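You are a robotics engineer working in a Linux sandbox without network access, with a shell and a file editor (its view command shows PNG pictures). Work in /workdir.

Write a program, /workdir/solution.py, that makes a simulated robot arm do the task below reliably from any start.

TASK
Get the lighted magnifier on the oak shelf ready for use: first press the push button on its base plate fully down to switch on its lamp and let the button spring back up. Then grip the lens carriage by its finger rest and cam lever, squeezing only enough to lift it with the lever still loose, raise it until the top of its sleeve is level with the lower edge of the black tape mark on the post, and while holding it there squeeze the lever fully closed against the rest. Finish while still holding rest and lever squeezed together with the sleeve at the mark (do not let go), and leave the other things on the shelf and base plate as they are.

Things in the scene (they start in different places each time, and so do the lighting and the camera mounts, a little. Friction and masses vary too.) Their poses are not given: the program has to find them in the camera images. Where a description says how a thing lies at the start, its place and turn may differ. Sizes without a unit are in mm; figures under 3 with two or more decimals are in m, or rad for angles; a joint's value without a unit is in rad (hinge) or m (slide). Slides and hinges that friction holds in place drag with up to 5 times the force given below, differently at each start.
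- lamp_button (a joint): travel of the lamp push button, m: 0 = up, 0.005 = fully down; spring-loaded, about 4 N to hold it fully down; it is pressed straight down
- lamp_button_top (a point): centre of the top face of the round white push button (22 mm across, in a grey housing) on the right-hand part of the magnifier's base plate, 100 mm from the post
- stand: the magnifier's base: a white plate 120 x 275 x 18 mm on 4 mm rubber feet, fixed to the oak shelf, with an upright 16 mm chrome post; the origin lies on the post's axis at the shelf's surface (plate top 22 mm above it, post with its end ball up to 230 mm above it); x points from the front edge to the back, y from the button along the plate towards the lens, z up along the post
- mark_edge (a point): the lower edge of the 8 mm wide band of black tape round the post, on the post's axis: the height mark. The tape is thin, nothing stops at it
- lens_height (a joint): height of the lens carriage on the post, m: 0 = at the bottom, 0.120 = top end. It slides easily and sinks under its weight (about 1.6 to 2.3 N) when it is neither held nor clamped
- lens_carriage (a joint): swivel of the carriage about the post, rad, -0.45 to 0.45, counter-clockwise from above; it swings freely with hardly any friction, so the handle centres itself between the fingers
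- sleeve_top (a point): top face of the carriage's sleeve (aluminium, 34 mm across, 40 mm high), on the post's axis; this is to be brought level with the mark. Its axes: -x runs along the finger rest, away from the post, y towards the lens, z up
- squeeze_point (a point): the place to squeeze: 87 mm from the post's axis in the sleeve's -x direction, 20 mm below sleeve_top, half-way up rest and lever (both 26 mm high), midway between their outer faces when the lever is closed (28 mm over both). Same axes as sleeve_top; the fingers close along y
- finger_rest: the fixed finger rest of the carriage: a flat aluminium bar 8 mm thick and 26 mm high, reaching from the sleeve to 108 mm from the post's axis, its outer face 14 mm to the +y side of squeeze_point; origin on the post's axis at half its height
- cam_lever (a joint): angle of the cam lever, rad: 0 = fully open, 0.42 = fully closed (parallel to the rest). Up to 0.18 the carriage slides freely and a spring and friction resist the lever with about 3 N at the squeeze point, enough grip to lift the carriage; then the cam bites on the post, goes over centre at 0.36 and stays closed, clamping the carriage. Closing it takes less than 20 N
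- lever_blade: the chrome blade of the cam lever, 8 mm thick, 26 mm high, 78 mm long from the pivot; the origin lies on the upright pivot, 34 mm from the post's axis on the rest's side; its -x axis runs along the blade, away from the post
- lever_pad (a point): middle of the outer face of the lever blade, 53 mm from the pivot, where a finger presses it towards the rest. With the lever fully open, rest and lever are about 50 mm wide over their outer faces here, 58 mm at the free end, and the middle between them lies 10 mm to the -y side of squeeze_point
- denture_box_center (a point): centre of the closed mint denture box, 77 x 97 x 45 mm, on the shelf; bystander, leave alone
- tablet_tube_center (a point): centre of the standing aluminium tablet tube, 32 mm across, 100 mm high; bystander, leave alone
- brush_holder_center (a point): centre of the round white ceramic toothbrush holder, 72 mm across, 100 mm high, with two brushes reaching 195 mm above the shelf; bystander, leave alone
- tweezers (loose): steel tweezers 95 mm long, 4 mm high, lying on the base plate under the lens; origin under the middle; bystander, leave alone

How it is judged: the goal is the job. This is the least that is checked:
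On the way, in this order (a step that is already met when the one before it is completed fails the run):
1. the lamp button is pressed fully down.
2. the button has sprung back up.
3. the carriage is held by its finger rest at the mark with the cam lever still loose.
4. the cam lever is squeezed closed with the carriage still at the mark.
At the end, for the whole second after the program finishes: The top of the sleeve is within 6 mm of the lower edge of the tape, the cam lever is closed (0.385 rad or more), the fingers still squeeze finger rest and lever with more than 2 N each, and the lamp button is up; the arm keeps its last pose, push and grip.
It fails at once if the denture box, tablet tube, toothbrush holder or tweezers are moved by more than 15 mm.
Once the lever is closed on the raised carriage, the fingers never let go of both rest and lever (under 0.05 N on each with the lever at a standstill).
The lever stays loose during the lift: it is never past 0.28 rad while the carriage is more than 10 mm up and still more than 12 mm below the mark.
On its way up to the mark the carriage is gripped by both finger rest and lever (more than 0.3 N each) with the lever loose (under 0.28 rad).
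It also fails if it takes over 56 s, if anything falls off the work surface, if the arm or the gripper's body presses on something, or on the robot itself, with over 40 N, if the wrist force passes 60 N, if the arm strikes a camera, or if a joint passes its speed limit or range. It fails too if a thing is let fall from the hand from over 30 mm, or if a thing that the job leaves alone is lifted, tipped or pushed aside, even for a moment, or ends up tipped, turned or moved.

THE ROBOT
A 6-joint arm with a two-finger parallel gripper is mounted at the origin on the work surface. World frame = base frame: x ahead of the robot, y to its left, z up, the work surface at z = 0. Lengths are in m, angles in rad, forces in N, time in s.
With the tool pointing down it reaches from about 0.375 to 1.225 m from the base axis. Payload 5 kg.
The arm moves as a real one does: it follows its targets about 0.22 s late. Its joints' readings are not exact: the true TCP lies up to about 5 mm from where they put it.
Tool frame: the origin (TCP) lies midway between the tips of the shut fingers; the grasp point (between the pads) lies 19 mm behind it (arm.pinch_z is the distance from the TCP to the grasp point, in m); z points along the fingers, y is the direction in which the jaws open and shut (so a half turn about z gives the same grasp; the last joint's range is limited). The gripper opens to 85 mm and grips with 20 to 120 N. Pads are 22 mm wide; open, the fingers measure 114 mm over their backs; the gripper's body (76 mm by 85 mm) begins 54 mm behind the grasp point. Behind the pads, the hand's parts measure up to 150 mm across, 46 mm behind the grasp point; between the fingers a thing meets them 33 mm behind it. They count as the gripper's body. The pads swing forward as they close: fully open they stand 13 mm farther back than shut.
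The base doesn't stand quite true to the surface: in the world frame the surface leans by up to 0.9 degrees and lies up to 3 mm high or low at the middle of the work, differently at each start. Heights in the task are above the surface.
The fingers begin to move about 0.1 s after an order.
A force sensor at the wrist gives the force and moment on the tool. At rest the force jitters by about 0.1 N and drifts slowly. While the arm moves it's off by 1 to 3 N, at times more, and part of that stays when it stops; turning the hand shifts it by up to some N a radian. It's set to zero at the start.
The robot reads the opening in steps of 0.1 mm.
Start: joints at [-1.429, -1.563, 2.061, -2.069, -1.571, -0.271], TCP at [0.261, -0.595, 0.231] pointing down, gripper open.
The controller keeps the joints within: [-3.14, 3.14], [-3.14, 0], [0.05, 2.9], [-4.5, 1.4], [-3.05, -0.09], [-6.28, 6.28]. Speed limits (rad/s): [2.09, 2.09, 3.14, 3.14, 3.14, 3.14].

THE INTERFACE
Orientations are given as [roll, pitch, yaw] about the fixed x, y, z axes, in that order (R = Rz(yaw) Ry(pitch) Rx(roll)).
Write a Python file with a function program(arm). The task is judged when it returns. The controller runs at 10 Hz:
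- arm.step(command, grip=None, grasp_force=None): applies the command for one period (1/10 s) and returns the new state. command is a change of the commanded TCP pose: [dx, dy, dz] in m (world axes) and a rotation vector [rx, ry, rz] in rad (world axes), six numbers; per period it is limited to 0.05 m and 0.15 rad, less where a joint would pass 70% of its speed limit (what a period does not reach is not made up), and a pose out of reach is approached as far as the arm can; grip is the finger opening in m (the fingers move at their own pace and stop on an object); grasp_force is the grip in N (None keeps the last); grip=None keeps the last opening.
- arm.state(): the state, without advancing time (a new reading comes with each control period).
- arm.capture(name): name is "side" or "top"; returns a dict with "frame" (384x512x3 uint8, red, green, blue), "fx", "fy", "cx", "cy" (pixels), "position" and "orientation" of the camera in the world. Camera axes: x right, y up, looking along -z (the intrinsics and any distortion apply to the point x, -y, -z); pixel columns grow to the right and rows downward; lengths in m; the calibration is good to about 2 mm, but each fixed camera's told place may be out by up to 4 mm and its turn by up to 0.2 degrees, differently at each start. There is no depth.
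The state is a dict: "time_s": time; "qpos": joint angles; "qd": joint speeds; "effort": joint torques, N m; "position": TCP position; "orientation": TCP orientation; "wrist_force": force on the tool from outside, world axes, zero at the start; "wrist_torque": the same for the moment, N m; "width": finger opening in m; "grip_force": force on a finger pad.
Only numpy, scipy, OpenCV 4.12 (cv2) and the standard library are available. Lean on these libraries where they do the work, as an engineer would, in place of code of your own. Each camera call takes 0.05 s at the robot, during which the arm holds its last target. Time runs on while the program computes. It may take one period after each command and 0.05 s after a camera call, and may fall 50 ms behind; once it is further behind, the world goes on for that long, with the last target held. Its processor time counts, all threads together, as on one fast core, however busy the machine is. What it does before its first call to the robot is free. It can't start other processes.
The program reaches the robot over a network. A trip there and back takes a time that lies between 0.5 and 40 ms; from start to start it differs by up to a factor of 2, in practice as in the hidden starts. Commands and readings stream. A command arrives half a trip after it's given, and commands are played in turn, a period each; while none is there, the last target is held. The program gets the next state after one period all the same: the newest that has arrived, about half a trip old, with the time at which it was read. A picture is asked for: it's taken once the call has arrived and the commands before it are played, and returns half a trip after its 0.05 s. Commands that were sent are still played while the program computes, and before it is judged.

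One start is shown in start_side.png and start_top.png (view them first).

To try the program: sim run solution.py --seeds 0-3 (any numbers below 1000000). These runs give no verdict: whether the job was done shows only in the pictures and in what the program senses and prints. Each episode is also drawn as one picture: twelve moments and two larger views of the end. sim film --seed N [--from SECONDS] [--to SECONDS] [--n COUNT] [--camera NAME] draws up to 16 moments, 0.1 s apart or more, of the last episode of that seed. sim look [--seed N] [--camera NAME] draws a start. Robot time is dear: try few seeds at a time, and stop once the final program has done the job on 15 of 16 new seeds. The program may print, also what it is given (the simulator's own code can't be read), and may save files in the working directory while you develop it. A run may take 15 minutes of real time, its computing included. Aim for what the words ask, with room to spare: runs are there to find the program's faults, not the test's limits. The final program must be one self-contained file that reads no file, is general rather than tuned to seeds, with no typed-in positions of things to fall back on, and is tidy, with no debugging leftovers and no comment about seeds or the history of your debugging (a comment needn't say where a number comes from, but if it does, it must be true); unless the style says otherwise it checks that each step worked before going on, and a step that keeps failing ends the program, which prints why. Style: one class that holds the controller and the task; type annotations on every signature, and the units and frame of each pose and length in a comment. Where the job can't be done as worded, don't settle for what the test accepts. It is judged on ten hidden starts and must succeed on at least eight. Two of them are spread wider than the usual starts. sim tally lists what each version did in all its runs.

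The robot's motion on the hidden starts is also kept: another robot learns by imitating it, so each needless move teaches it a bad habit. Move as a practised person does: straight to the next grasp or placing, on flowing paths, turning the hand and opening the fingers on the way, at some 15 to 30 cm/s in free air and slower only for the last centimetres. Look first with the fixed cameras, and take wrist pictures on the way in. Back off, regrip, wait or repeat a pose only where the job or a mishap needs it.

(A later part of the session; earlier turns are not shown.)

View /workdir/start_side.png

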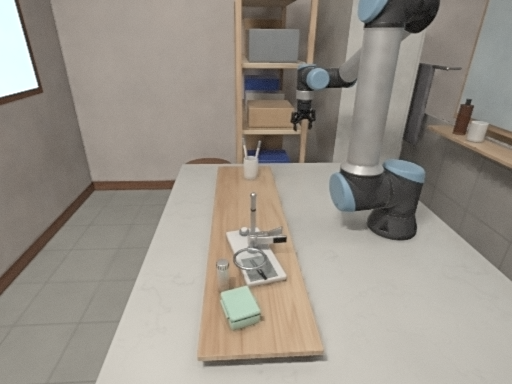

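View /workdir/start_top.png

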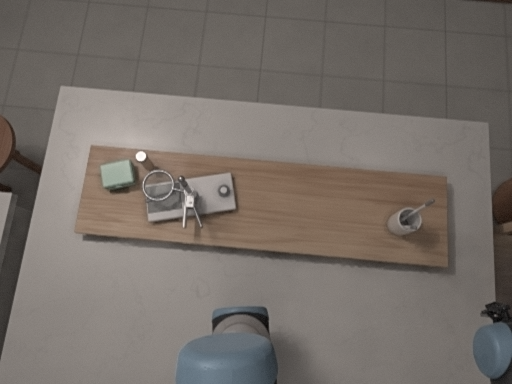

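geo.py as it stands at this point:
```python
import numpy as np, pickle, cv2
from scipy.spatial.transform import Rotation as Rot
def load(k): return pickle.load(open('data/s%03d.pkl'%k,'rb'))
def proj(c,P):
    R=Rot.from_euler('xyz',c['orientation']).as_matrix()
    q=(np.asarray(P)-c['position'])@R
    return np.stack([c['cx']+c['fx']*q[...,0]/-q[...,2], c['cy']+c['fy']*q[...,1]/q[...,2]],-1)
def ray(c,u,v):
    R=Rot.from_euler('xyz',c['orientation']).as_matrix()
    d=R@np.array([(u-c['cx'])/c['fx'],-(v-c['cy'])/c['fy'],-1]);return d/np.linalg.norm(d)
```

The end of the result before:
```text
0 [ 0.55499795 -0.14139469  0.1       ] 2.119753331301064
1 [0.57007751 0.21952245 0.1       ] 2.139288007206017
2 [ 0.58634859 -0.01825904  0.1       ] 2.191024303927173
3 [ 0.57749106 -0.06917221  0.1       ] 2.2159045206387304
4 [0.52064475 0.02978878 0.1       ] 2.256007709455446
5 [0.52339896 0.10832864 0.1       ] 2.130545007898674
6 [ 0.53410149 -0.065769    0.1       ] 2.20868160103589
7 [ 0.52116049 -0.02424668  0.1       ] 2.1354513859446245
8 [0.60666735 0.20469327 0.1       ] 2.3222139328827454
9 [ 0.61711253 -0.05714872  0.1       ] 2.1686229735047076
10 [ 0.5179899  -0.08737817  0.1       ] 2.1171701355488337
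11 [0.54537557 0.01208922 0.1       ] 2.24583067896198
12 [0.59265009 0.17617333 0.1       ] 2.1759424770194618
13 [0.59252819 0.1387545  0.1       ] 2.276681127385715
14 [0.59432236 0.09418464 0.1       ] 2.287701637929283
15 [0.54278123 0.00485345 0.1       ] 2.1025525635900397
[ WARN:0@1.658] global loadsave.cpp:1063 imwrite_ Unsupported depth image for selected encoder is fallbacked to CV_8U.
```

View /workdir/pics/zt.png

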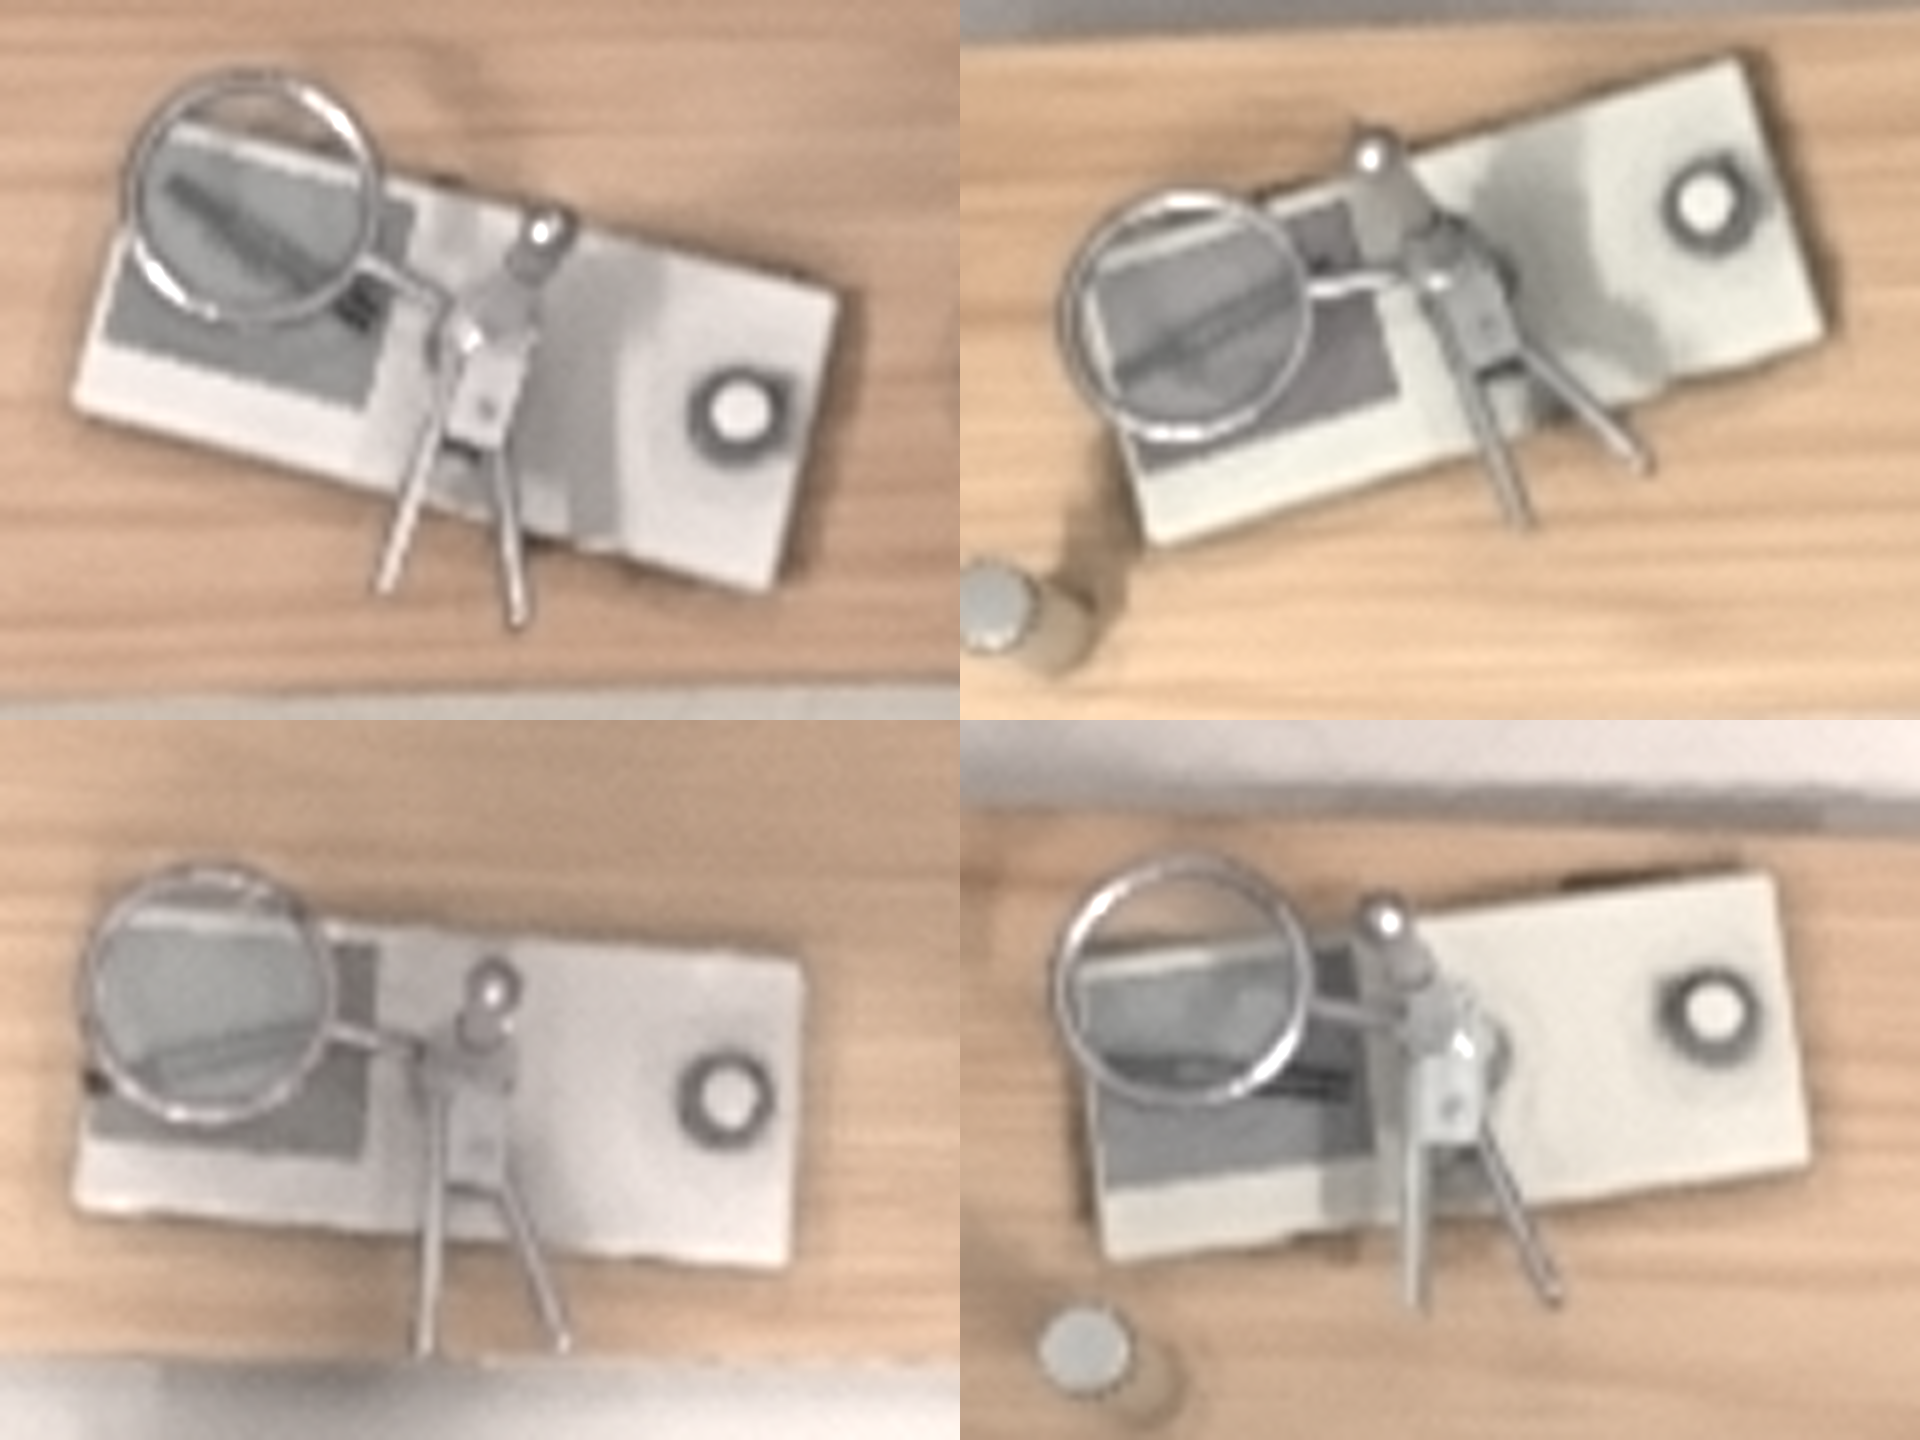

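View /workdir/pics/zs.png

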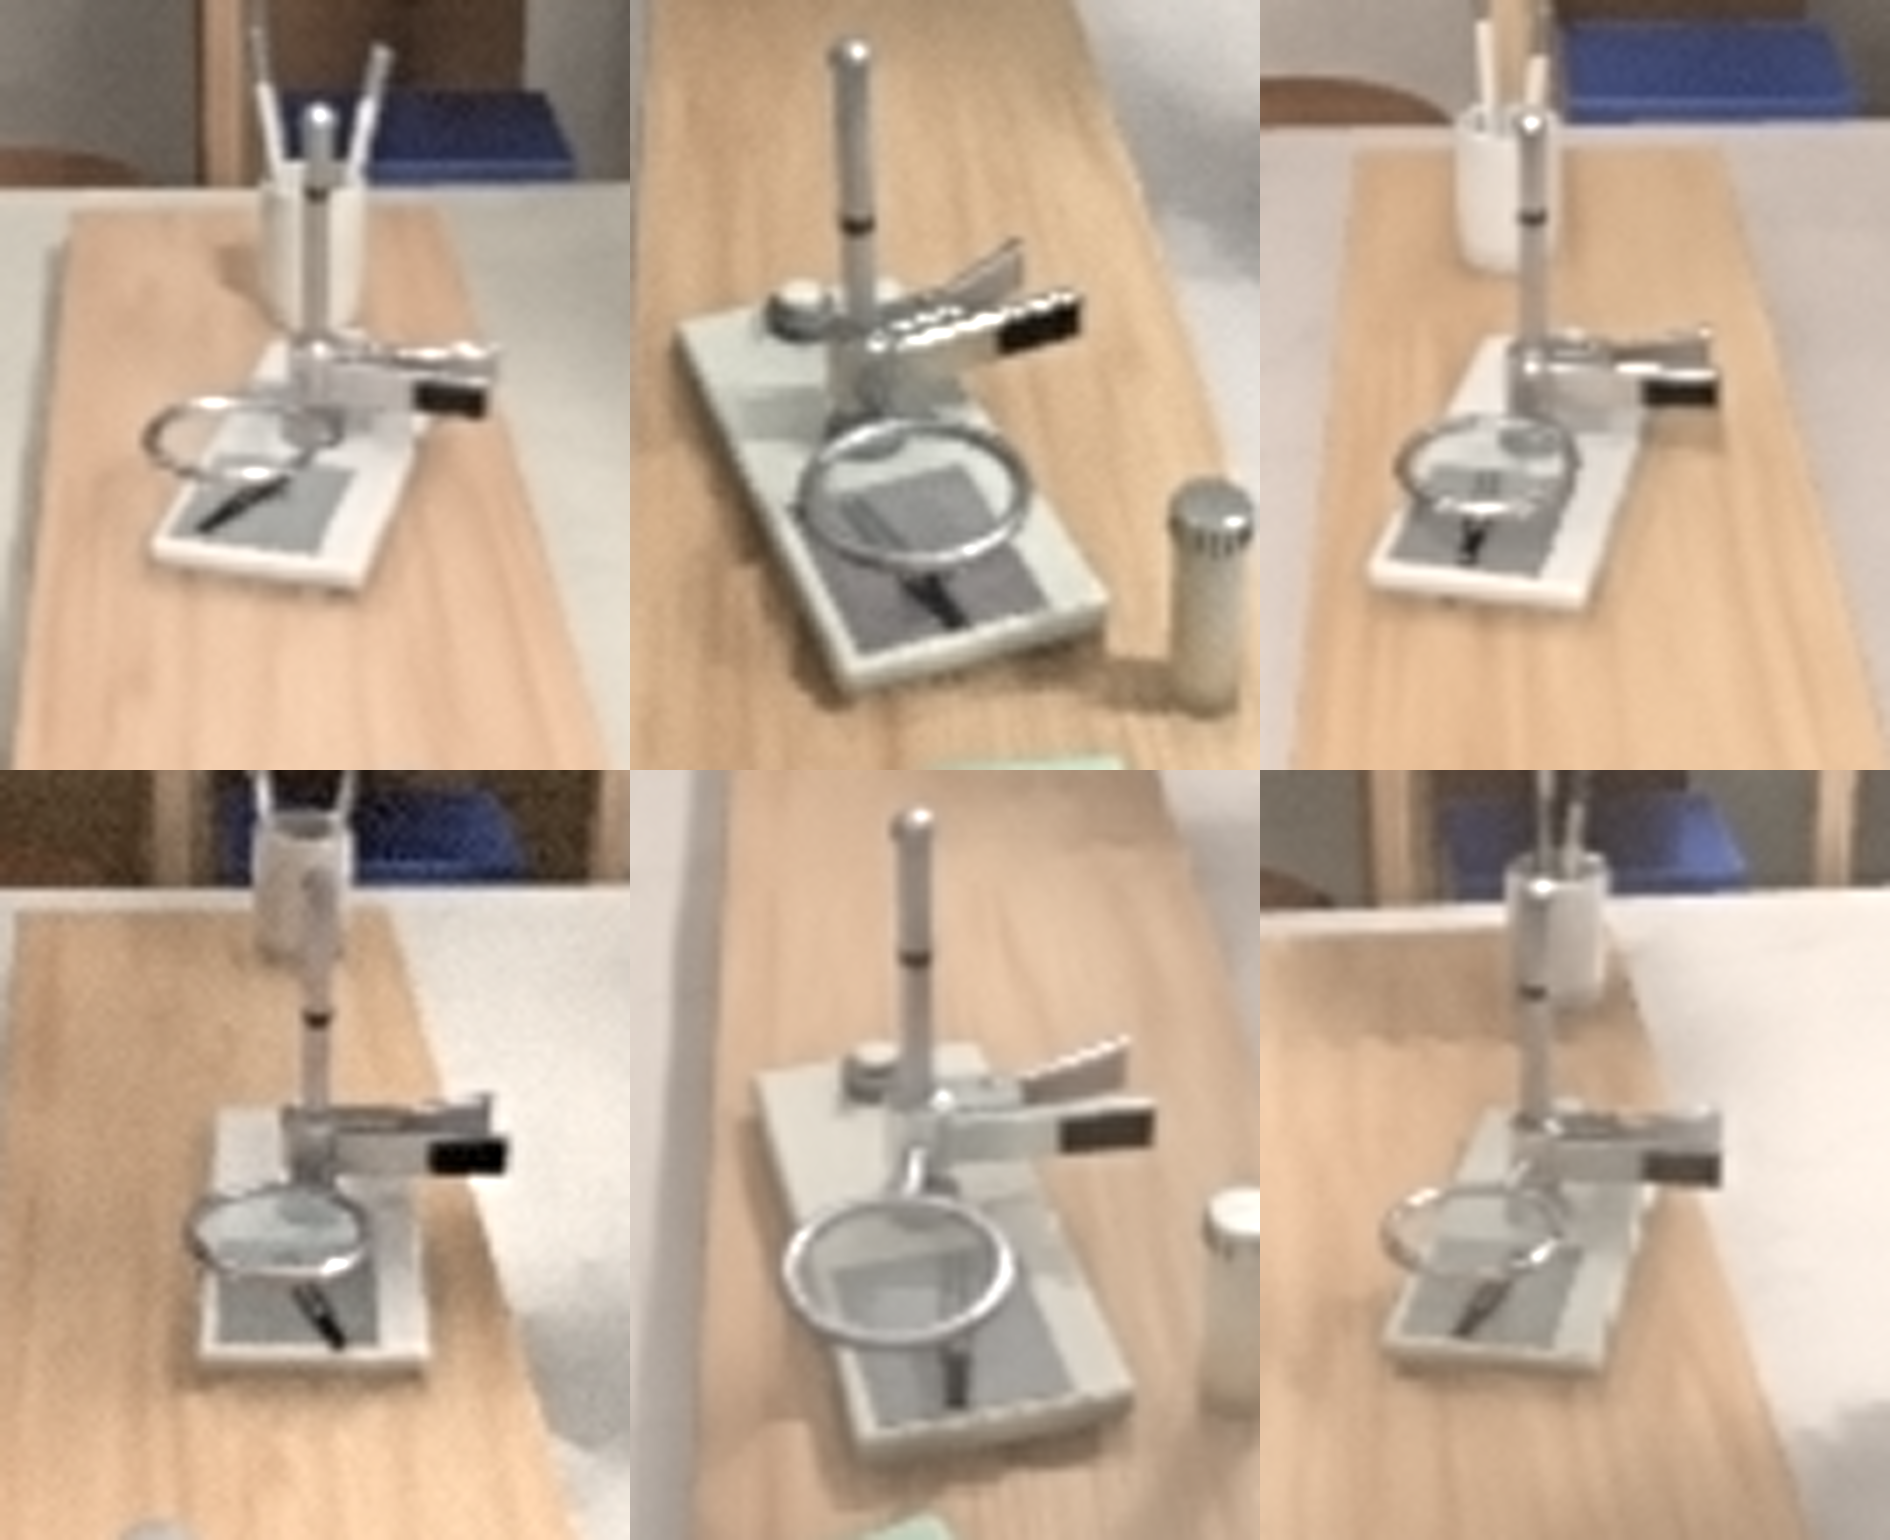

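```bash
cd /workdir; cat > tri.py <<'E'
from geo import *
np.set_printoptions(precision=1,suppress=True)
top={1:(190,202),8:(188,185)}
def tri(k,t,s,off_t,off_s):
    d=load(k);c=d['top'][0];cs=d['side'][0]
    u,v=top[k]; r=ray(c,u,v); P=c['position']+r*(0.1-c['position'][2])/r[2]; us,vs=proj(cs,P).astype(int)
    a=ray(c,u-60+(t[0]-off_t[0]+.5)/8-.5,v-45+(t[1]-off_t[1]+.5)/8-.5)
    b=ray(cs,us-45+(s[0]-off_s[0]+.5)/7-.5,vs-55+(s[1]-off_s[1]+.5)/7-.5)
    x=np.linalg.lstsq(np.c_[a,-b],cs['position']-c['position'],rcond=None)[0]
    p=c['position']+a*x[0]; return p*1e3, (cs['position']+b*x[1]-p)*1e3
for k,ot,os_,pts in [(1,(960,0),(630,0),dict(ball=((1376,158),(850,58)),button=((1707,206),(800,292)),c1=((1737,55),(676,325)),c2=((1150,547),(1108,595)),ring=((1186,316),(917,492)),restend=((1522,527),(1080,292)),levend=((1647,467),(1020,241)),mat=((1150,472),(1047,608)))),
 (8,(960,720),(630,770),dict(ball=((1386,918),(914,828)),button=((1713,1014),(872,1053)),c1=((1772,872),(752,1075)),c2=((1108,1262),(1135,1395)),ring=((1184,980),(899,1268)),restend=((1413,1308),(1154,1100)),levend=((1556,1301),(1128,1042))))]:
    for n,(t,s) in pts.items(): print(k,n,*tri(k,t,s,ot,os_))
E
python3 tri.py
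```

```text
1 ball [606.6 214.4 268.5] [ 5.3 -0.9  1.3]
1 button [629.8 118.4  91.3] [ 5.8 -1.   1.4]
1 c1 [696.6 106.6  69.4] [ 1.8 -0.2  0.5]
1 c2 [508.  337.1  74.3] [ 7.5 -1.9  0.6]
1 ring [589.1 313.9 116.3] [ 4.1 -0.9  0.7]
1 restend [501.9 186.6 127.6] [ 4.3 -1.   0.5]
1 levend [522.3 140.1 127.9] [ 6.2 -1.4  0.9]
1 mat [537.7 338.1  71.5] [ 3.6 -0.9  0.4]
8 ball [624.1 202.1 272.8] [-2.1  0.4 -0.5]
8 button [638.5 104.5  93.1] [ 1.9 -0.3  0.4]
8 c1 [701.9  84.8  70.7] [-0.3  0.  -0.1]
8 c2 [539.7 333.   68.9] [-1.1  0.3 -0.1]
8 ring [639.5 300.9 117.6] [-4.1  0.8 -0.8]
8 restend [516.4 207.  129.9] [-2.4  0.6 -0.3]
8 levend [520.7 155.5 127.9] [-1.9  0.4 -0.2]
```

```bash
cd /workdir; cat > calib.py <<'E'
from geo import *
from scipy.optimize import minimize
np.set_printoptions(precision=2,suppress=True,linewidth=170)
UP=4
class V:
    def __init__(s,cs):
        s.c=cs[0]; f=np.mean([x['frame'] for x in cs],0).astype(np.float32); s.f=f
        s.L=cv2.resize(np.log(f+12),None,fx=UP,fy=UP,interpolation=cv2.INTER_CUBIC)
        s.R=Rot.from_euler('xyz',s.c['orientation']).as_matrix()
    def proj(s,P):
        c=s.c;q=(P-c['position'])@s.R
        return np.stack([c['cx']+c['fx']*q[...,0]/-q[...,2], c['cy']+c['fy']*q[...,1]/q[...,2]],-1)
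    def samp(s,uv):
        return cv2.remap(s.L,((uv+.5)*UP-.5).astype(np.float32)[None],None,cv2.INTER_LINEAR,borderMode=cv2.BORDER_REPLICATE)[0]
    def en(s,A,B,off=0):
        a,b=s.proj(A),s.proj(B); t=b-a; n=t[:,::-1]*[1,-1]; n*=.6/np.linalg.norm(n,axis=1)[:,None]; m=(a+b)/2+off
        d=np.linalg.norm(s.samp(m+n)-s.samp(m-n),axis=1); return (d/(d+.3)).sum()
def line(*p,step=4):
    p=np.array(p,float);o=[]
    for a,b in zip(p[:-1],p[1:]):
        q=np.linspace(a,b,max(2,int(np.linalg.norm(b-a)/step)+1)); o.append(np.stack([q[:-1],q[1:]],1))
    return np.concatenate(o)
def circ(x,y,z,r,n=24,a0=0,a1=2*np.pi):
    a=np.linspace(a0,a1,n+1);q=np.c_[x+r*np.cos(a),y+r*np.sin(a),z+0*a];return np.stack([q[:-1],q[1:]],1)
def rect(x0,x1,y0,y1,z,n=25):
    c=np.array([(x0,y0,z),(x1,y0,z),(x1,y1,z),(x0,y1,z),(x0,y0,z)],float);o=[]
    for a,b in zip(c[:-1],c[1:]):
        q=np.linspace(a,b,n+1);o.append(np.stack([q[:-1],q[1:]],1))
    return np.concatenate(o)
G=dict(px=0,py=12.5,bx=0,by=-100,bz=42,mx0=-30,mx1=52,my0=30,my1=145,rx=0,ry=100,rz=66,rR=44,rr=3.5,hz=66,pv=-10,pad0=-108,pad1=-68,padh=11,padz=66,ballz=220,ballr=10,hr=19,hzz=35)
def model(g,view):
    s=[rect(g['px']-60,g['px']+60,g['py']-137.5,g['py']+137.5,22,35),rect(g['mx0'],g['mx1'],g['my0'],g['my1'],22)]
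    if view=='top': s+=[circ(g['bx'],g['by'],g['bz'],11,40),circ(g['bx'],g['by'],g['hzz'],g['hr'],40)]
    else: s+=[line((8,0,100),(8,0,200)),line((-8,0,100),(-8,0,200))]
    s+=[circ(0,0,g['ballz'],g['ballr'],16)] if view=='top' else [circ(0,g['ballz'],0,g['ballr'],16)[...,[0,2,1]]]
    c=[circ(g['rx'],g['ry'],g['rz'],g['rR']+e*g['rr'],50) for e in(-1,1)]
    z=g['hz']+13
    if view=='top':
        c+=[line((-50,14,z),(-108,14,z),(-108,6,z),(-50,6,z),step=2)]
        d=np.array([-np.cos(.42),-np.sin(.42),0]);n=np.array([d[1],-d[0],0]);p=np.array([-34,g['pv'],z])
        c+=[line(p+20*d+4*n,p+78*d+4*n,p+78*d-4*n,p+20*d-4*n,step=2)]
    else:
        r=rect(g['pad0'],g['pad1'],g['padz']-g['padh'],g['padz']+g['padh'],14,12)[...,[0,2,1]];c+=[r]
    return np.concatenate(s)/1e3,np.concatenate(c)/1e3
def Rz(a): return np.array([[np.cos(a),-np.sin(a),0],[np.sin(a),np.cos(a),0],[0,0,1]])
def world(m,p):
    return np.concatenate([m[0]@Rz(p[3]/100).T,m[1]@Rz(p[4]/100).T])+p[:3]/1e3
def score(vs,ms,p):
    e=0
    for n in('top','side'):
        W=world(ms[n],p); e+=vs[n].en(W[:,0],W[:,1],np.array([p[5]/4,0]) if n=='side' else 0)
    return e
if __name__=='__main__':
    top=[(305,203),(190,202),(273,187),(280,195),(250,213),(227,213),(279,213),(272,216),(188,185),(278,186),(293,217),(252,200),(200,195),(216,190),(228,183),(264,203)]
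    VS=[{n:V(load(k)[n]) for n in('top','side')} for k in range(16)]
    ms={n:model(G,n) for n in('top','side')}
    PS=[]
    for k,vs in enumerate(VS):
        c=vs['top'].c;r=ray(c,*top[k]);P=(c['position']+r*(0.1-c['position'][2])/r[2])*1e3
        best=(-1,)
        st=ms['top'][0]
        for yaw in np.arange(-40,41,3):
            W0=st@Rz(yaw/100).T
            for dx in range(-10,40,3):
                for dy in range(-21,22,3):
                    W=W0+np.array([P[0]+dx,P[1]+dy,50])/1e3; e=vs['top'].en(W[:,0],W[:,1])
                    if e>best[0]: best=(e,P[0]+dx,P[1]+dy,yaw)
        p=np.array([best[1],best[2],50,best[3],best[3],0.])
        p=max((p+[0,0,0,0,s,0] for s in range(-30,31)),key=lambda q:vs['top'].en(*world(ms['top'],q).transpose(1,0,2)))
        p=max((p+[0,0,z,0,0,s] for s in range(-12,13,2) for z in range(-12,13,2)),key=lambda q:score(vs,ms,q))
        PS.append(p)
    for it in range(4):
        for k,vs in enumerate(VS):
            r=minimize(lambda q:-score(vs,ms,q),PS[k],method='Nelder-Mead',options=dict(initial_simplex=PS[k]+np.vstack([np.zeros(6),2*np.eye(6)]),xatol=.05,fatol=.01));PS[k]=r.x
            if it in(3,):print(k,r.x,r.fun)
        for key in G:
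            def f(v):
                g=dict(G);g[key]=v;m={n:model(g,n) for n in('top','side')};return sum(score(vs,m,p) for vs,p in zip(VS,PS))
            if key in('by',):continue
            cand=G[key]+np.arange(-6,6.1,.5)*(1 if it<2 else .4); G[key]=round(float(cand[np.argmax([f(v) for v in cand])]),1)
        ms={n:model(G,n) for n in('top','side')};print(G)
    pickle.dump((G,PS),open('cal.pkl','wb'))
    T=[]
    for k in (0,1,6,10):
        row=[]
        for n in('top','side'):
            v=VS[k][n];uv=v.proj(world(ms[n],PS[k]).mean(1))+([PS[k][5]/4,0] if n=='side' else 0);o=(uv.min(0)/2+uv.max(0)/2).astype(int)-[60,55]
            im=cv2.resize(v.f[o[1]:o[1]+110,o[0]:o[0]+120]*1.3,None,fx=5,fy=5,interpolation=cv2.INTER_CUBIC).clip(0,255).astype(np.uint8)
            for q in (uv-o+.5)*5-.5: cv2.circle(im,tuple(np.round(q).astype(int)),1,(255,0,0),-1)
            row.append(im)
        T.append(np.vstack(row))
    cv2.imwrite('pics/fit.png',np.hstack(T)[...,::-1])
E
time python3 calib.py
```

View /workdir/pics/fit.png

```text
{'px': 0.0, 'py': 11.5, 'bx': -0.5, 'by': -100, 'bz': 40.0, 'mx0': -32.5, 'mx1': 52.0, 'my0': 36.0, 'my1': 145.0, 'rx': 6.0, 'ry': 98.0, 'rz': 66.5, 'rR': 44.0, 'rr': 3.5, 'hz': 68.0, 'pv': -10.5, 'pad0': -106.0, 'pad1': -64.5, 'padh': 8.0, 'padz': 67.0, 'ballz': 220.0, 'ballr': 4.0, 'hr': 18.5, 'hzz': 33.0}
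{'px': -0.5, 'py': 10.0, 'bx': -0.5, 'by': -100, 'bz': 40.0, 'mx0': -33.0, 'mx1': 51.5, 'my0': 37.0, 'my1': 139.5, 'rx': 12.0, 'ry': 99.0, 'rz': 67.5, 'rR': 43.5, 'rr': 0.0, 'hz': 68.0, 'pv': -11.0, 'pad0': -105.5, 'pad1': -65.0, 'padh': 8.0, 'padz': 67.0, 'ballz': 225.0, 'ballr': 4.0, 'hr': 12.5, 'hzz': 37.0}
{'px': -0.7, 'py': 9.4, 'bx': -0.1, 'by': -100, 'bz': 37.8, 'mx0': -33.2, 'mx1': 50.9, 'my0': 36.6, 'my1': 139.5, 'rx': 12.0, 'ry': 99.0, 'rz': 67.5, 'rR': 43.7, 'rr': 0.0, 'hz': 68.0, 'pv': -11.0, 'pad0': -105.3, 'pad1': -64.4, 'padh': 8.2, 'padz': 66.6, 'ballz': 225.0, 'ballr': 4.2, 'hr': 10.9, 'hzz': 37.8}
0 [ 565.54 -143.89   46.76  -29.1   -36.23    4.92] -533.0518188476562
1 [605.27 213.92  50.82  27.41  33.84  -6.1 ] -548.588623046875
2 [613.31 -13.42  47.23   5.08   4.99   2.16] -524.2791137695312
3 [607.05 -72.15  43.13 -24.26 -10.47   0.19] -549.0504150390625
4 [525.66  30.33  47.1  -12.64  -0.64  -2.59] -548.3524780273438
5 [549.32 103.77  46.36 -24.74 -27.51  -4.3 ] -499.1021423339844
6 [538.42 -59.15  52.8   -7.21 -12.96  -0.22] -466.92987060546875
7 [525.83 -25.73  49.04 -16.19 -17.63  -2.85] -540.9411010742188
8 [623.7  201.83  50.16  17.59   5.05   2.15] -490.369140625
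9 [634.47 -56.6   42.46  17.68  29.25   0.9 ] -515.838623046875
10 [535.59 -85.58  45.94 -28.12 -27.87  -8.76] -458.8831787109375
11 [548.94  16.35  45.25 -20.72 -31.41   1.62] -475.73187255859375
12 [603.68 174.94  50.13 -19.06  -2.45  -2.44] -544.8292236328125
13 [617.94 138.96  50.48 -14.11   3.06   5.01] -532.5593872070312
14 [616.77  88.47  49.85  22.42   0.68  -5.1 ] -578.335205078125
15 [556.93  -2.66  46.16 -26.48 -17.07   2.59] -560.4527587890625
{'px': -0.9, 'py': 9.2, 'bx': 0.1, 'by': -100, 'bz': 37.0, 'mx0': -33.4, 'mx1': 50.5, 'my0': 36.4, 'my1': 139.7, 'rx': 12.0, 'ry': 99.0, 'rz': 67.5, 'rR': 43.7, 'rr': 0.0, 'hz': 68.0, 'pv': -11.2, 'pad0': -105.3, 'pad1': -64.4, 'padh': 8.2, 'padz': 66.6, 'ballz': 225.0, 'ballr': 4.2, 'hr': 10.9, 'hzz': 37.0}
/workdir/calib.py:16: RuntimeWarning: divide by zero encountered in divide
  a,b=s.proj(A),s.proj(B); t=b-a; n=t[:,::-1]*[1,-1]; n*=.6/np.linalg.norm(n,axis=1)[:,None]; m=(a+b)/2+off
/workdir/calib.py:16: RuntimeWarning: invalid value encountered in multiply
  a,b=s.proj(A),s.proj(B); t=b-a; n=t[:,::-1]*[1,-1]; n*=.6/np.linalg.norm(n,axis=1)[:,None]; m=(a+b)/2+off

real	1m9.288s
user	1m8.804s
sys	0m3.742s
```

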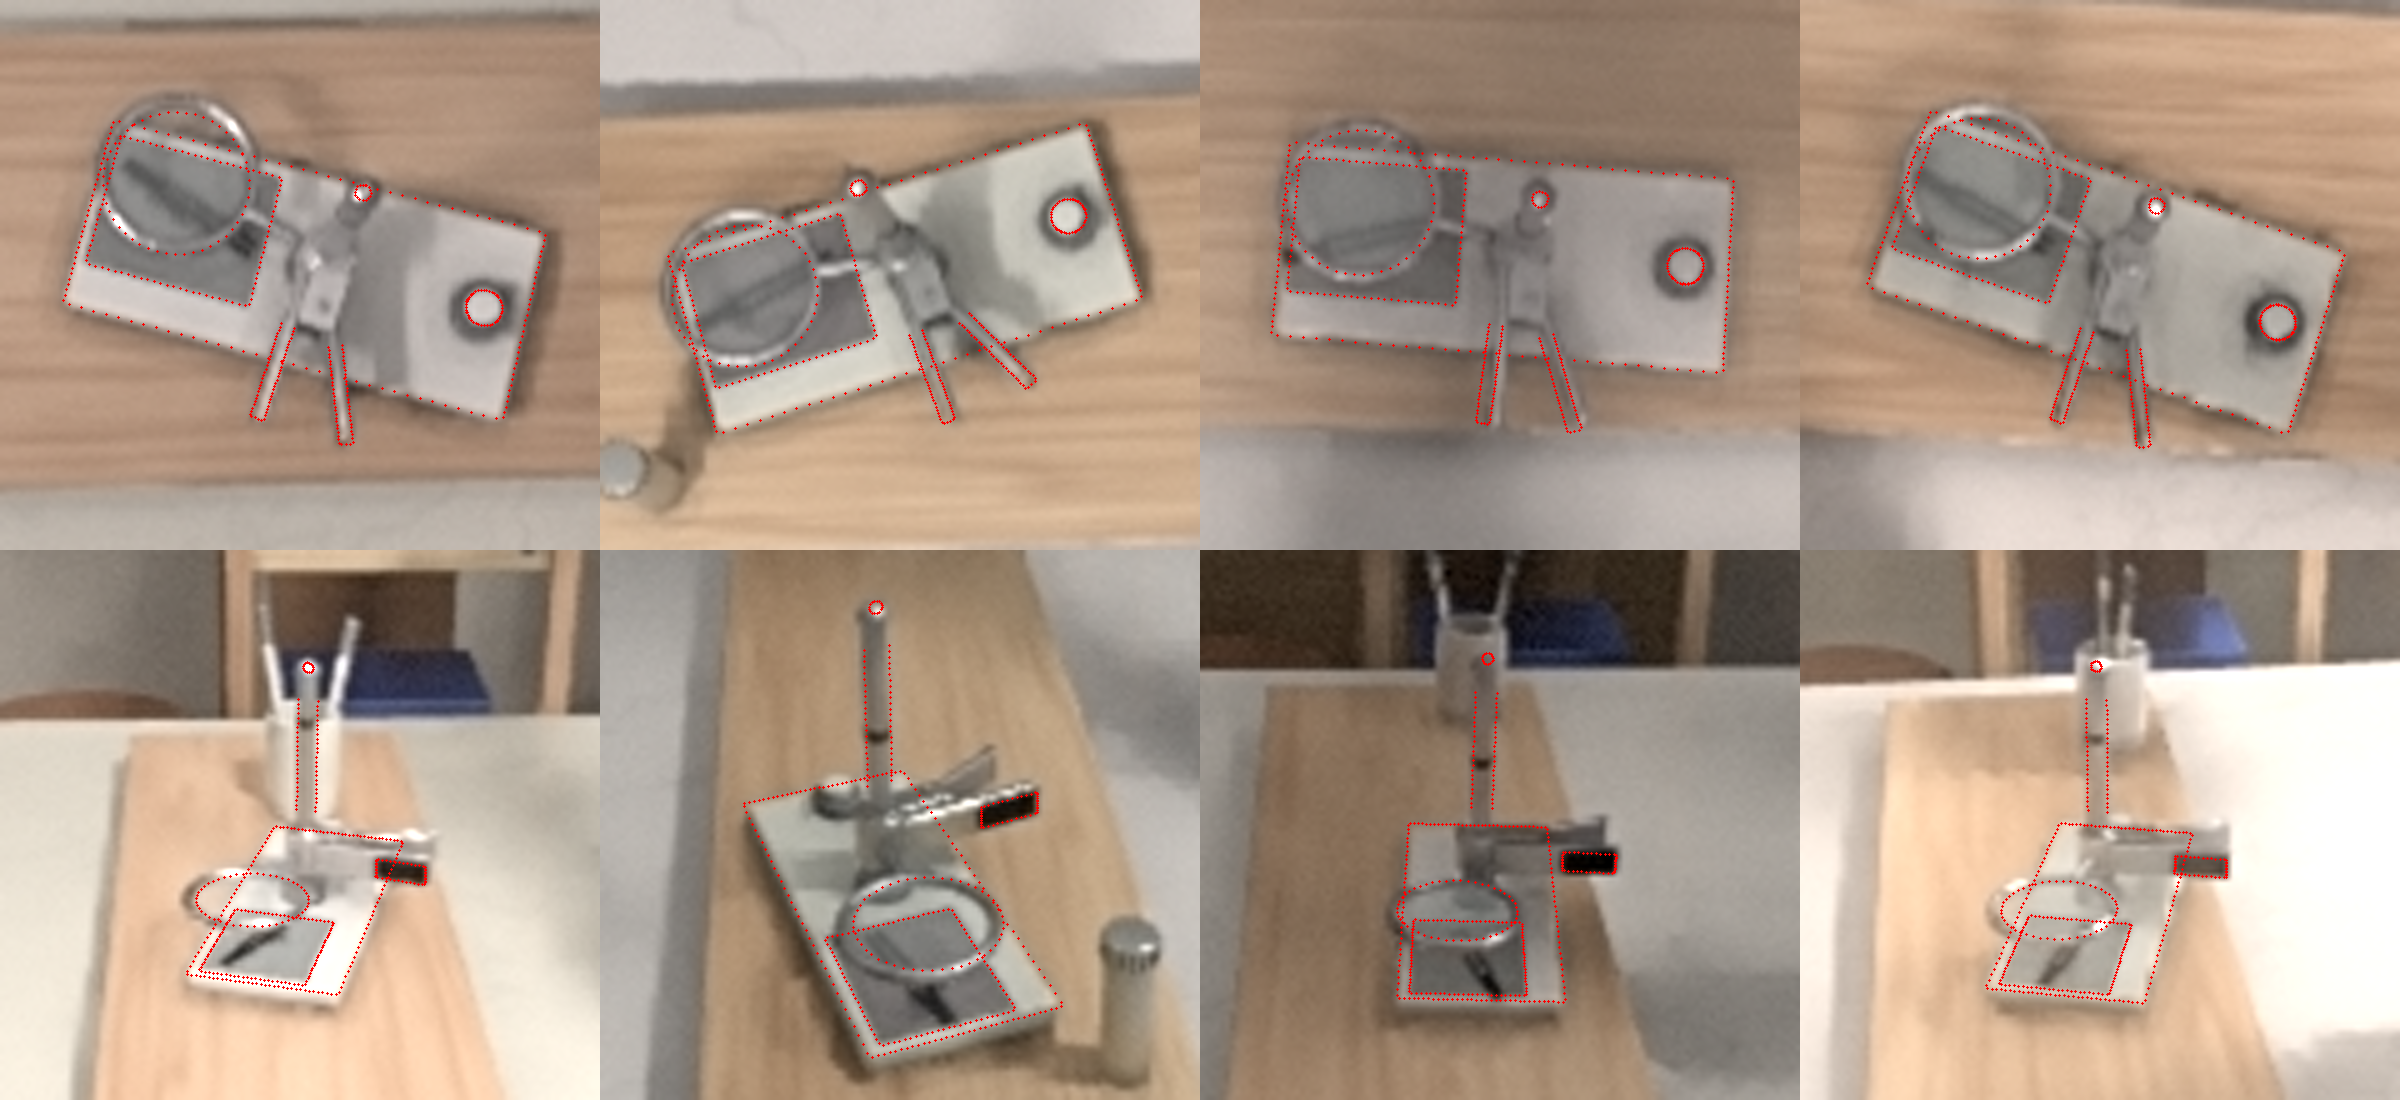

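```bash
cd /workdir; python3 - <<'E'
import re
s=open('calib.py').read()
s=re.sub(r"G=dict\(.*\)\n","G=dict(px=0,py=10,bx=0,by=-100,bz=39,mx0=-33,mx1=51,my0=36,my1=140,rx=15,ry=100,rz=67,rR=46.5,rr=3.5,hz=67,pv=-10,pad0=-105,pad1=-65,padh=8.2,padz=67,ballz=219,ballr=10.5,hr=19,hzz=33)\n",s,1)
s=s.replace("np.arange(-6,6.1,.5)*(1 if it<2 else .4)","np.arange(-1.5,1.6,.25)").replace("if key in('by',)","if key in('by','bx','pv','ballr')")
s=s.replace("    else: s+=[line((8","    else: s+=[circ(g['bx'],g['by'],g['bz'],11,20),line((8")
open('calib.py','w').write(s)
E
python3 calib.py
```

View /workdir/pics/fit.png

```text
{'px': -0.5, 'py': 9.2, 'bx': 0, 'by': -100, 'bz': 40.5, 'mx0': -33.2, 'mx1': 50.8, 'my0': 36.8, 'my1': 140.0, 'rx': 15.8, 'ry': 100.2, 'rz': 67.0, 'rR': 45.5, 'rr': 2.8, 'hz': 67.0, 'pv': -10, 'pad0': -105.5, 'pad1': -64.2, 'padh': 8.2, 'padz': 66.0, 'ballz': 219.8, 'ballr': 10.5, 'hr': 19.0, 'hzz': 31.5}
{'px': -0.8, 'py': 9.2, 'bx': 0, 'by': -100, 'bz': 41.5, 'mx0': -33.7, 'mx1': 50.5, 'my0': 36.5, 'my1': 139.8, 'rx': 16.1, 'ry': 100.2, 'rz': 66.8, 'rR': 45.5, 'rr': 2.8, 'hz': 67.0, 'pv': -10, 'pad0': -105.2, 'pad1': -64.5, 'padh': 8.2, 'padz': 66.0, 'ballz': 219.8, 'ballr': 10.5, 'hr': 19.0, 'hzz': 30.0}
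{'px': -1.1, 'py': 8.9, 'bx': 0, 'by': -100, 'bz': 41.5, 'mx0': -34.0, 'mx1': 50.2, 'my0': 36.5, 'my1': 139.8, 'rx': 16.4, 'ry': 100.2, 'rz': 66.8, 'rR': 45.5, 'rr': 2.8, 'hz': 67.0, 'pv': -10, 'pad0': -105.5, 'pad1': -64.5, 'padh': 8.2, 'padz': 65.8, 'ballz': 220.3, 'ballr': 10.5, 'hr': 19.0, 'hzz': 29.5}
0 [ 564.7  -142.96   50.96  -29.3   -36.69    4.85] -529.519775390625
1 [604.71 213.81  51.25  26.87  37.74  -7.21] -543.8480834960938
2 [613.49 -13.14  49.97   4.35   5.1    2.38] -516.2291870117188
3 [607.18 -72.28  43.2  -24.74 -10.09  -0.18] -544.080078125
4 [526.32  29.95  47.29 -13.39  -0.84  -1.96] -546.1944580078125
5 [549.98 104.16  46.94 -25.33 -26.24  -3.71] -498.82049560546875
6 [539.48 -59.63  50.21  -7.2   -4.79  -0.26] -482.3638916015625
7 [525.5  -25.18  49.18 -16.92 -14.8   -2.95] -530.6682739257812
8 [624.   202.    50.53  17.12   5.99   2.45] -501.12005615234375
9 [635.34 -55.48  42.1   17.18  30.83   2.23] -521.589111328125
10 [536.15 -85.07  47.26 -28.35 -23.18  -8.59] -458.33746337890625
11 [549.6   16.54  44.68 -21.54 -30.64   2.19] -478.5169677734375
12 [605.11 174.33  49.14 -19.55  -2.79  -0.21] -556.479248046875
13 [618.23 138.63  51.03 -14.56   3.19   5.41] -538.6748657226562
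14 [616.8   88.63  49.95  21.79  -0.38  -4.45] -579.839111328125
15 [556.64  -2.71  45.02 -27.13 -15.95   1.94] -577.2266845703125
{'px': -1.1, 'py': 8.9, 'bx': 0, 'by': -100, 'bz': 41.5, 'mx0': -34.2, 'mx1': 50.0, 'my0': 36.5, 'my1': 139.8, 'rx': 16.4, 'ry': 100.2, 'rz': 66.8, 'rR': 45.5, 'rr': 2.8, 'hz': 68.2, 'pv': -10, 'pad0': -105.5, 'pad1': -64.8, 'padh': 8.2, 'padz': 65.5, 'ballz': 220.3, 'ballr': 10.5, 'hr': 19.2, 'hzz': 28.5}
<stdin>:3: DeprecationWarning: 'count' is passed as positional argument
```

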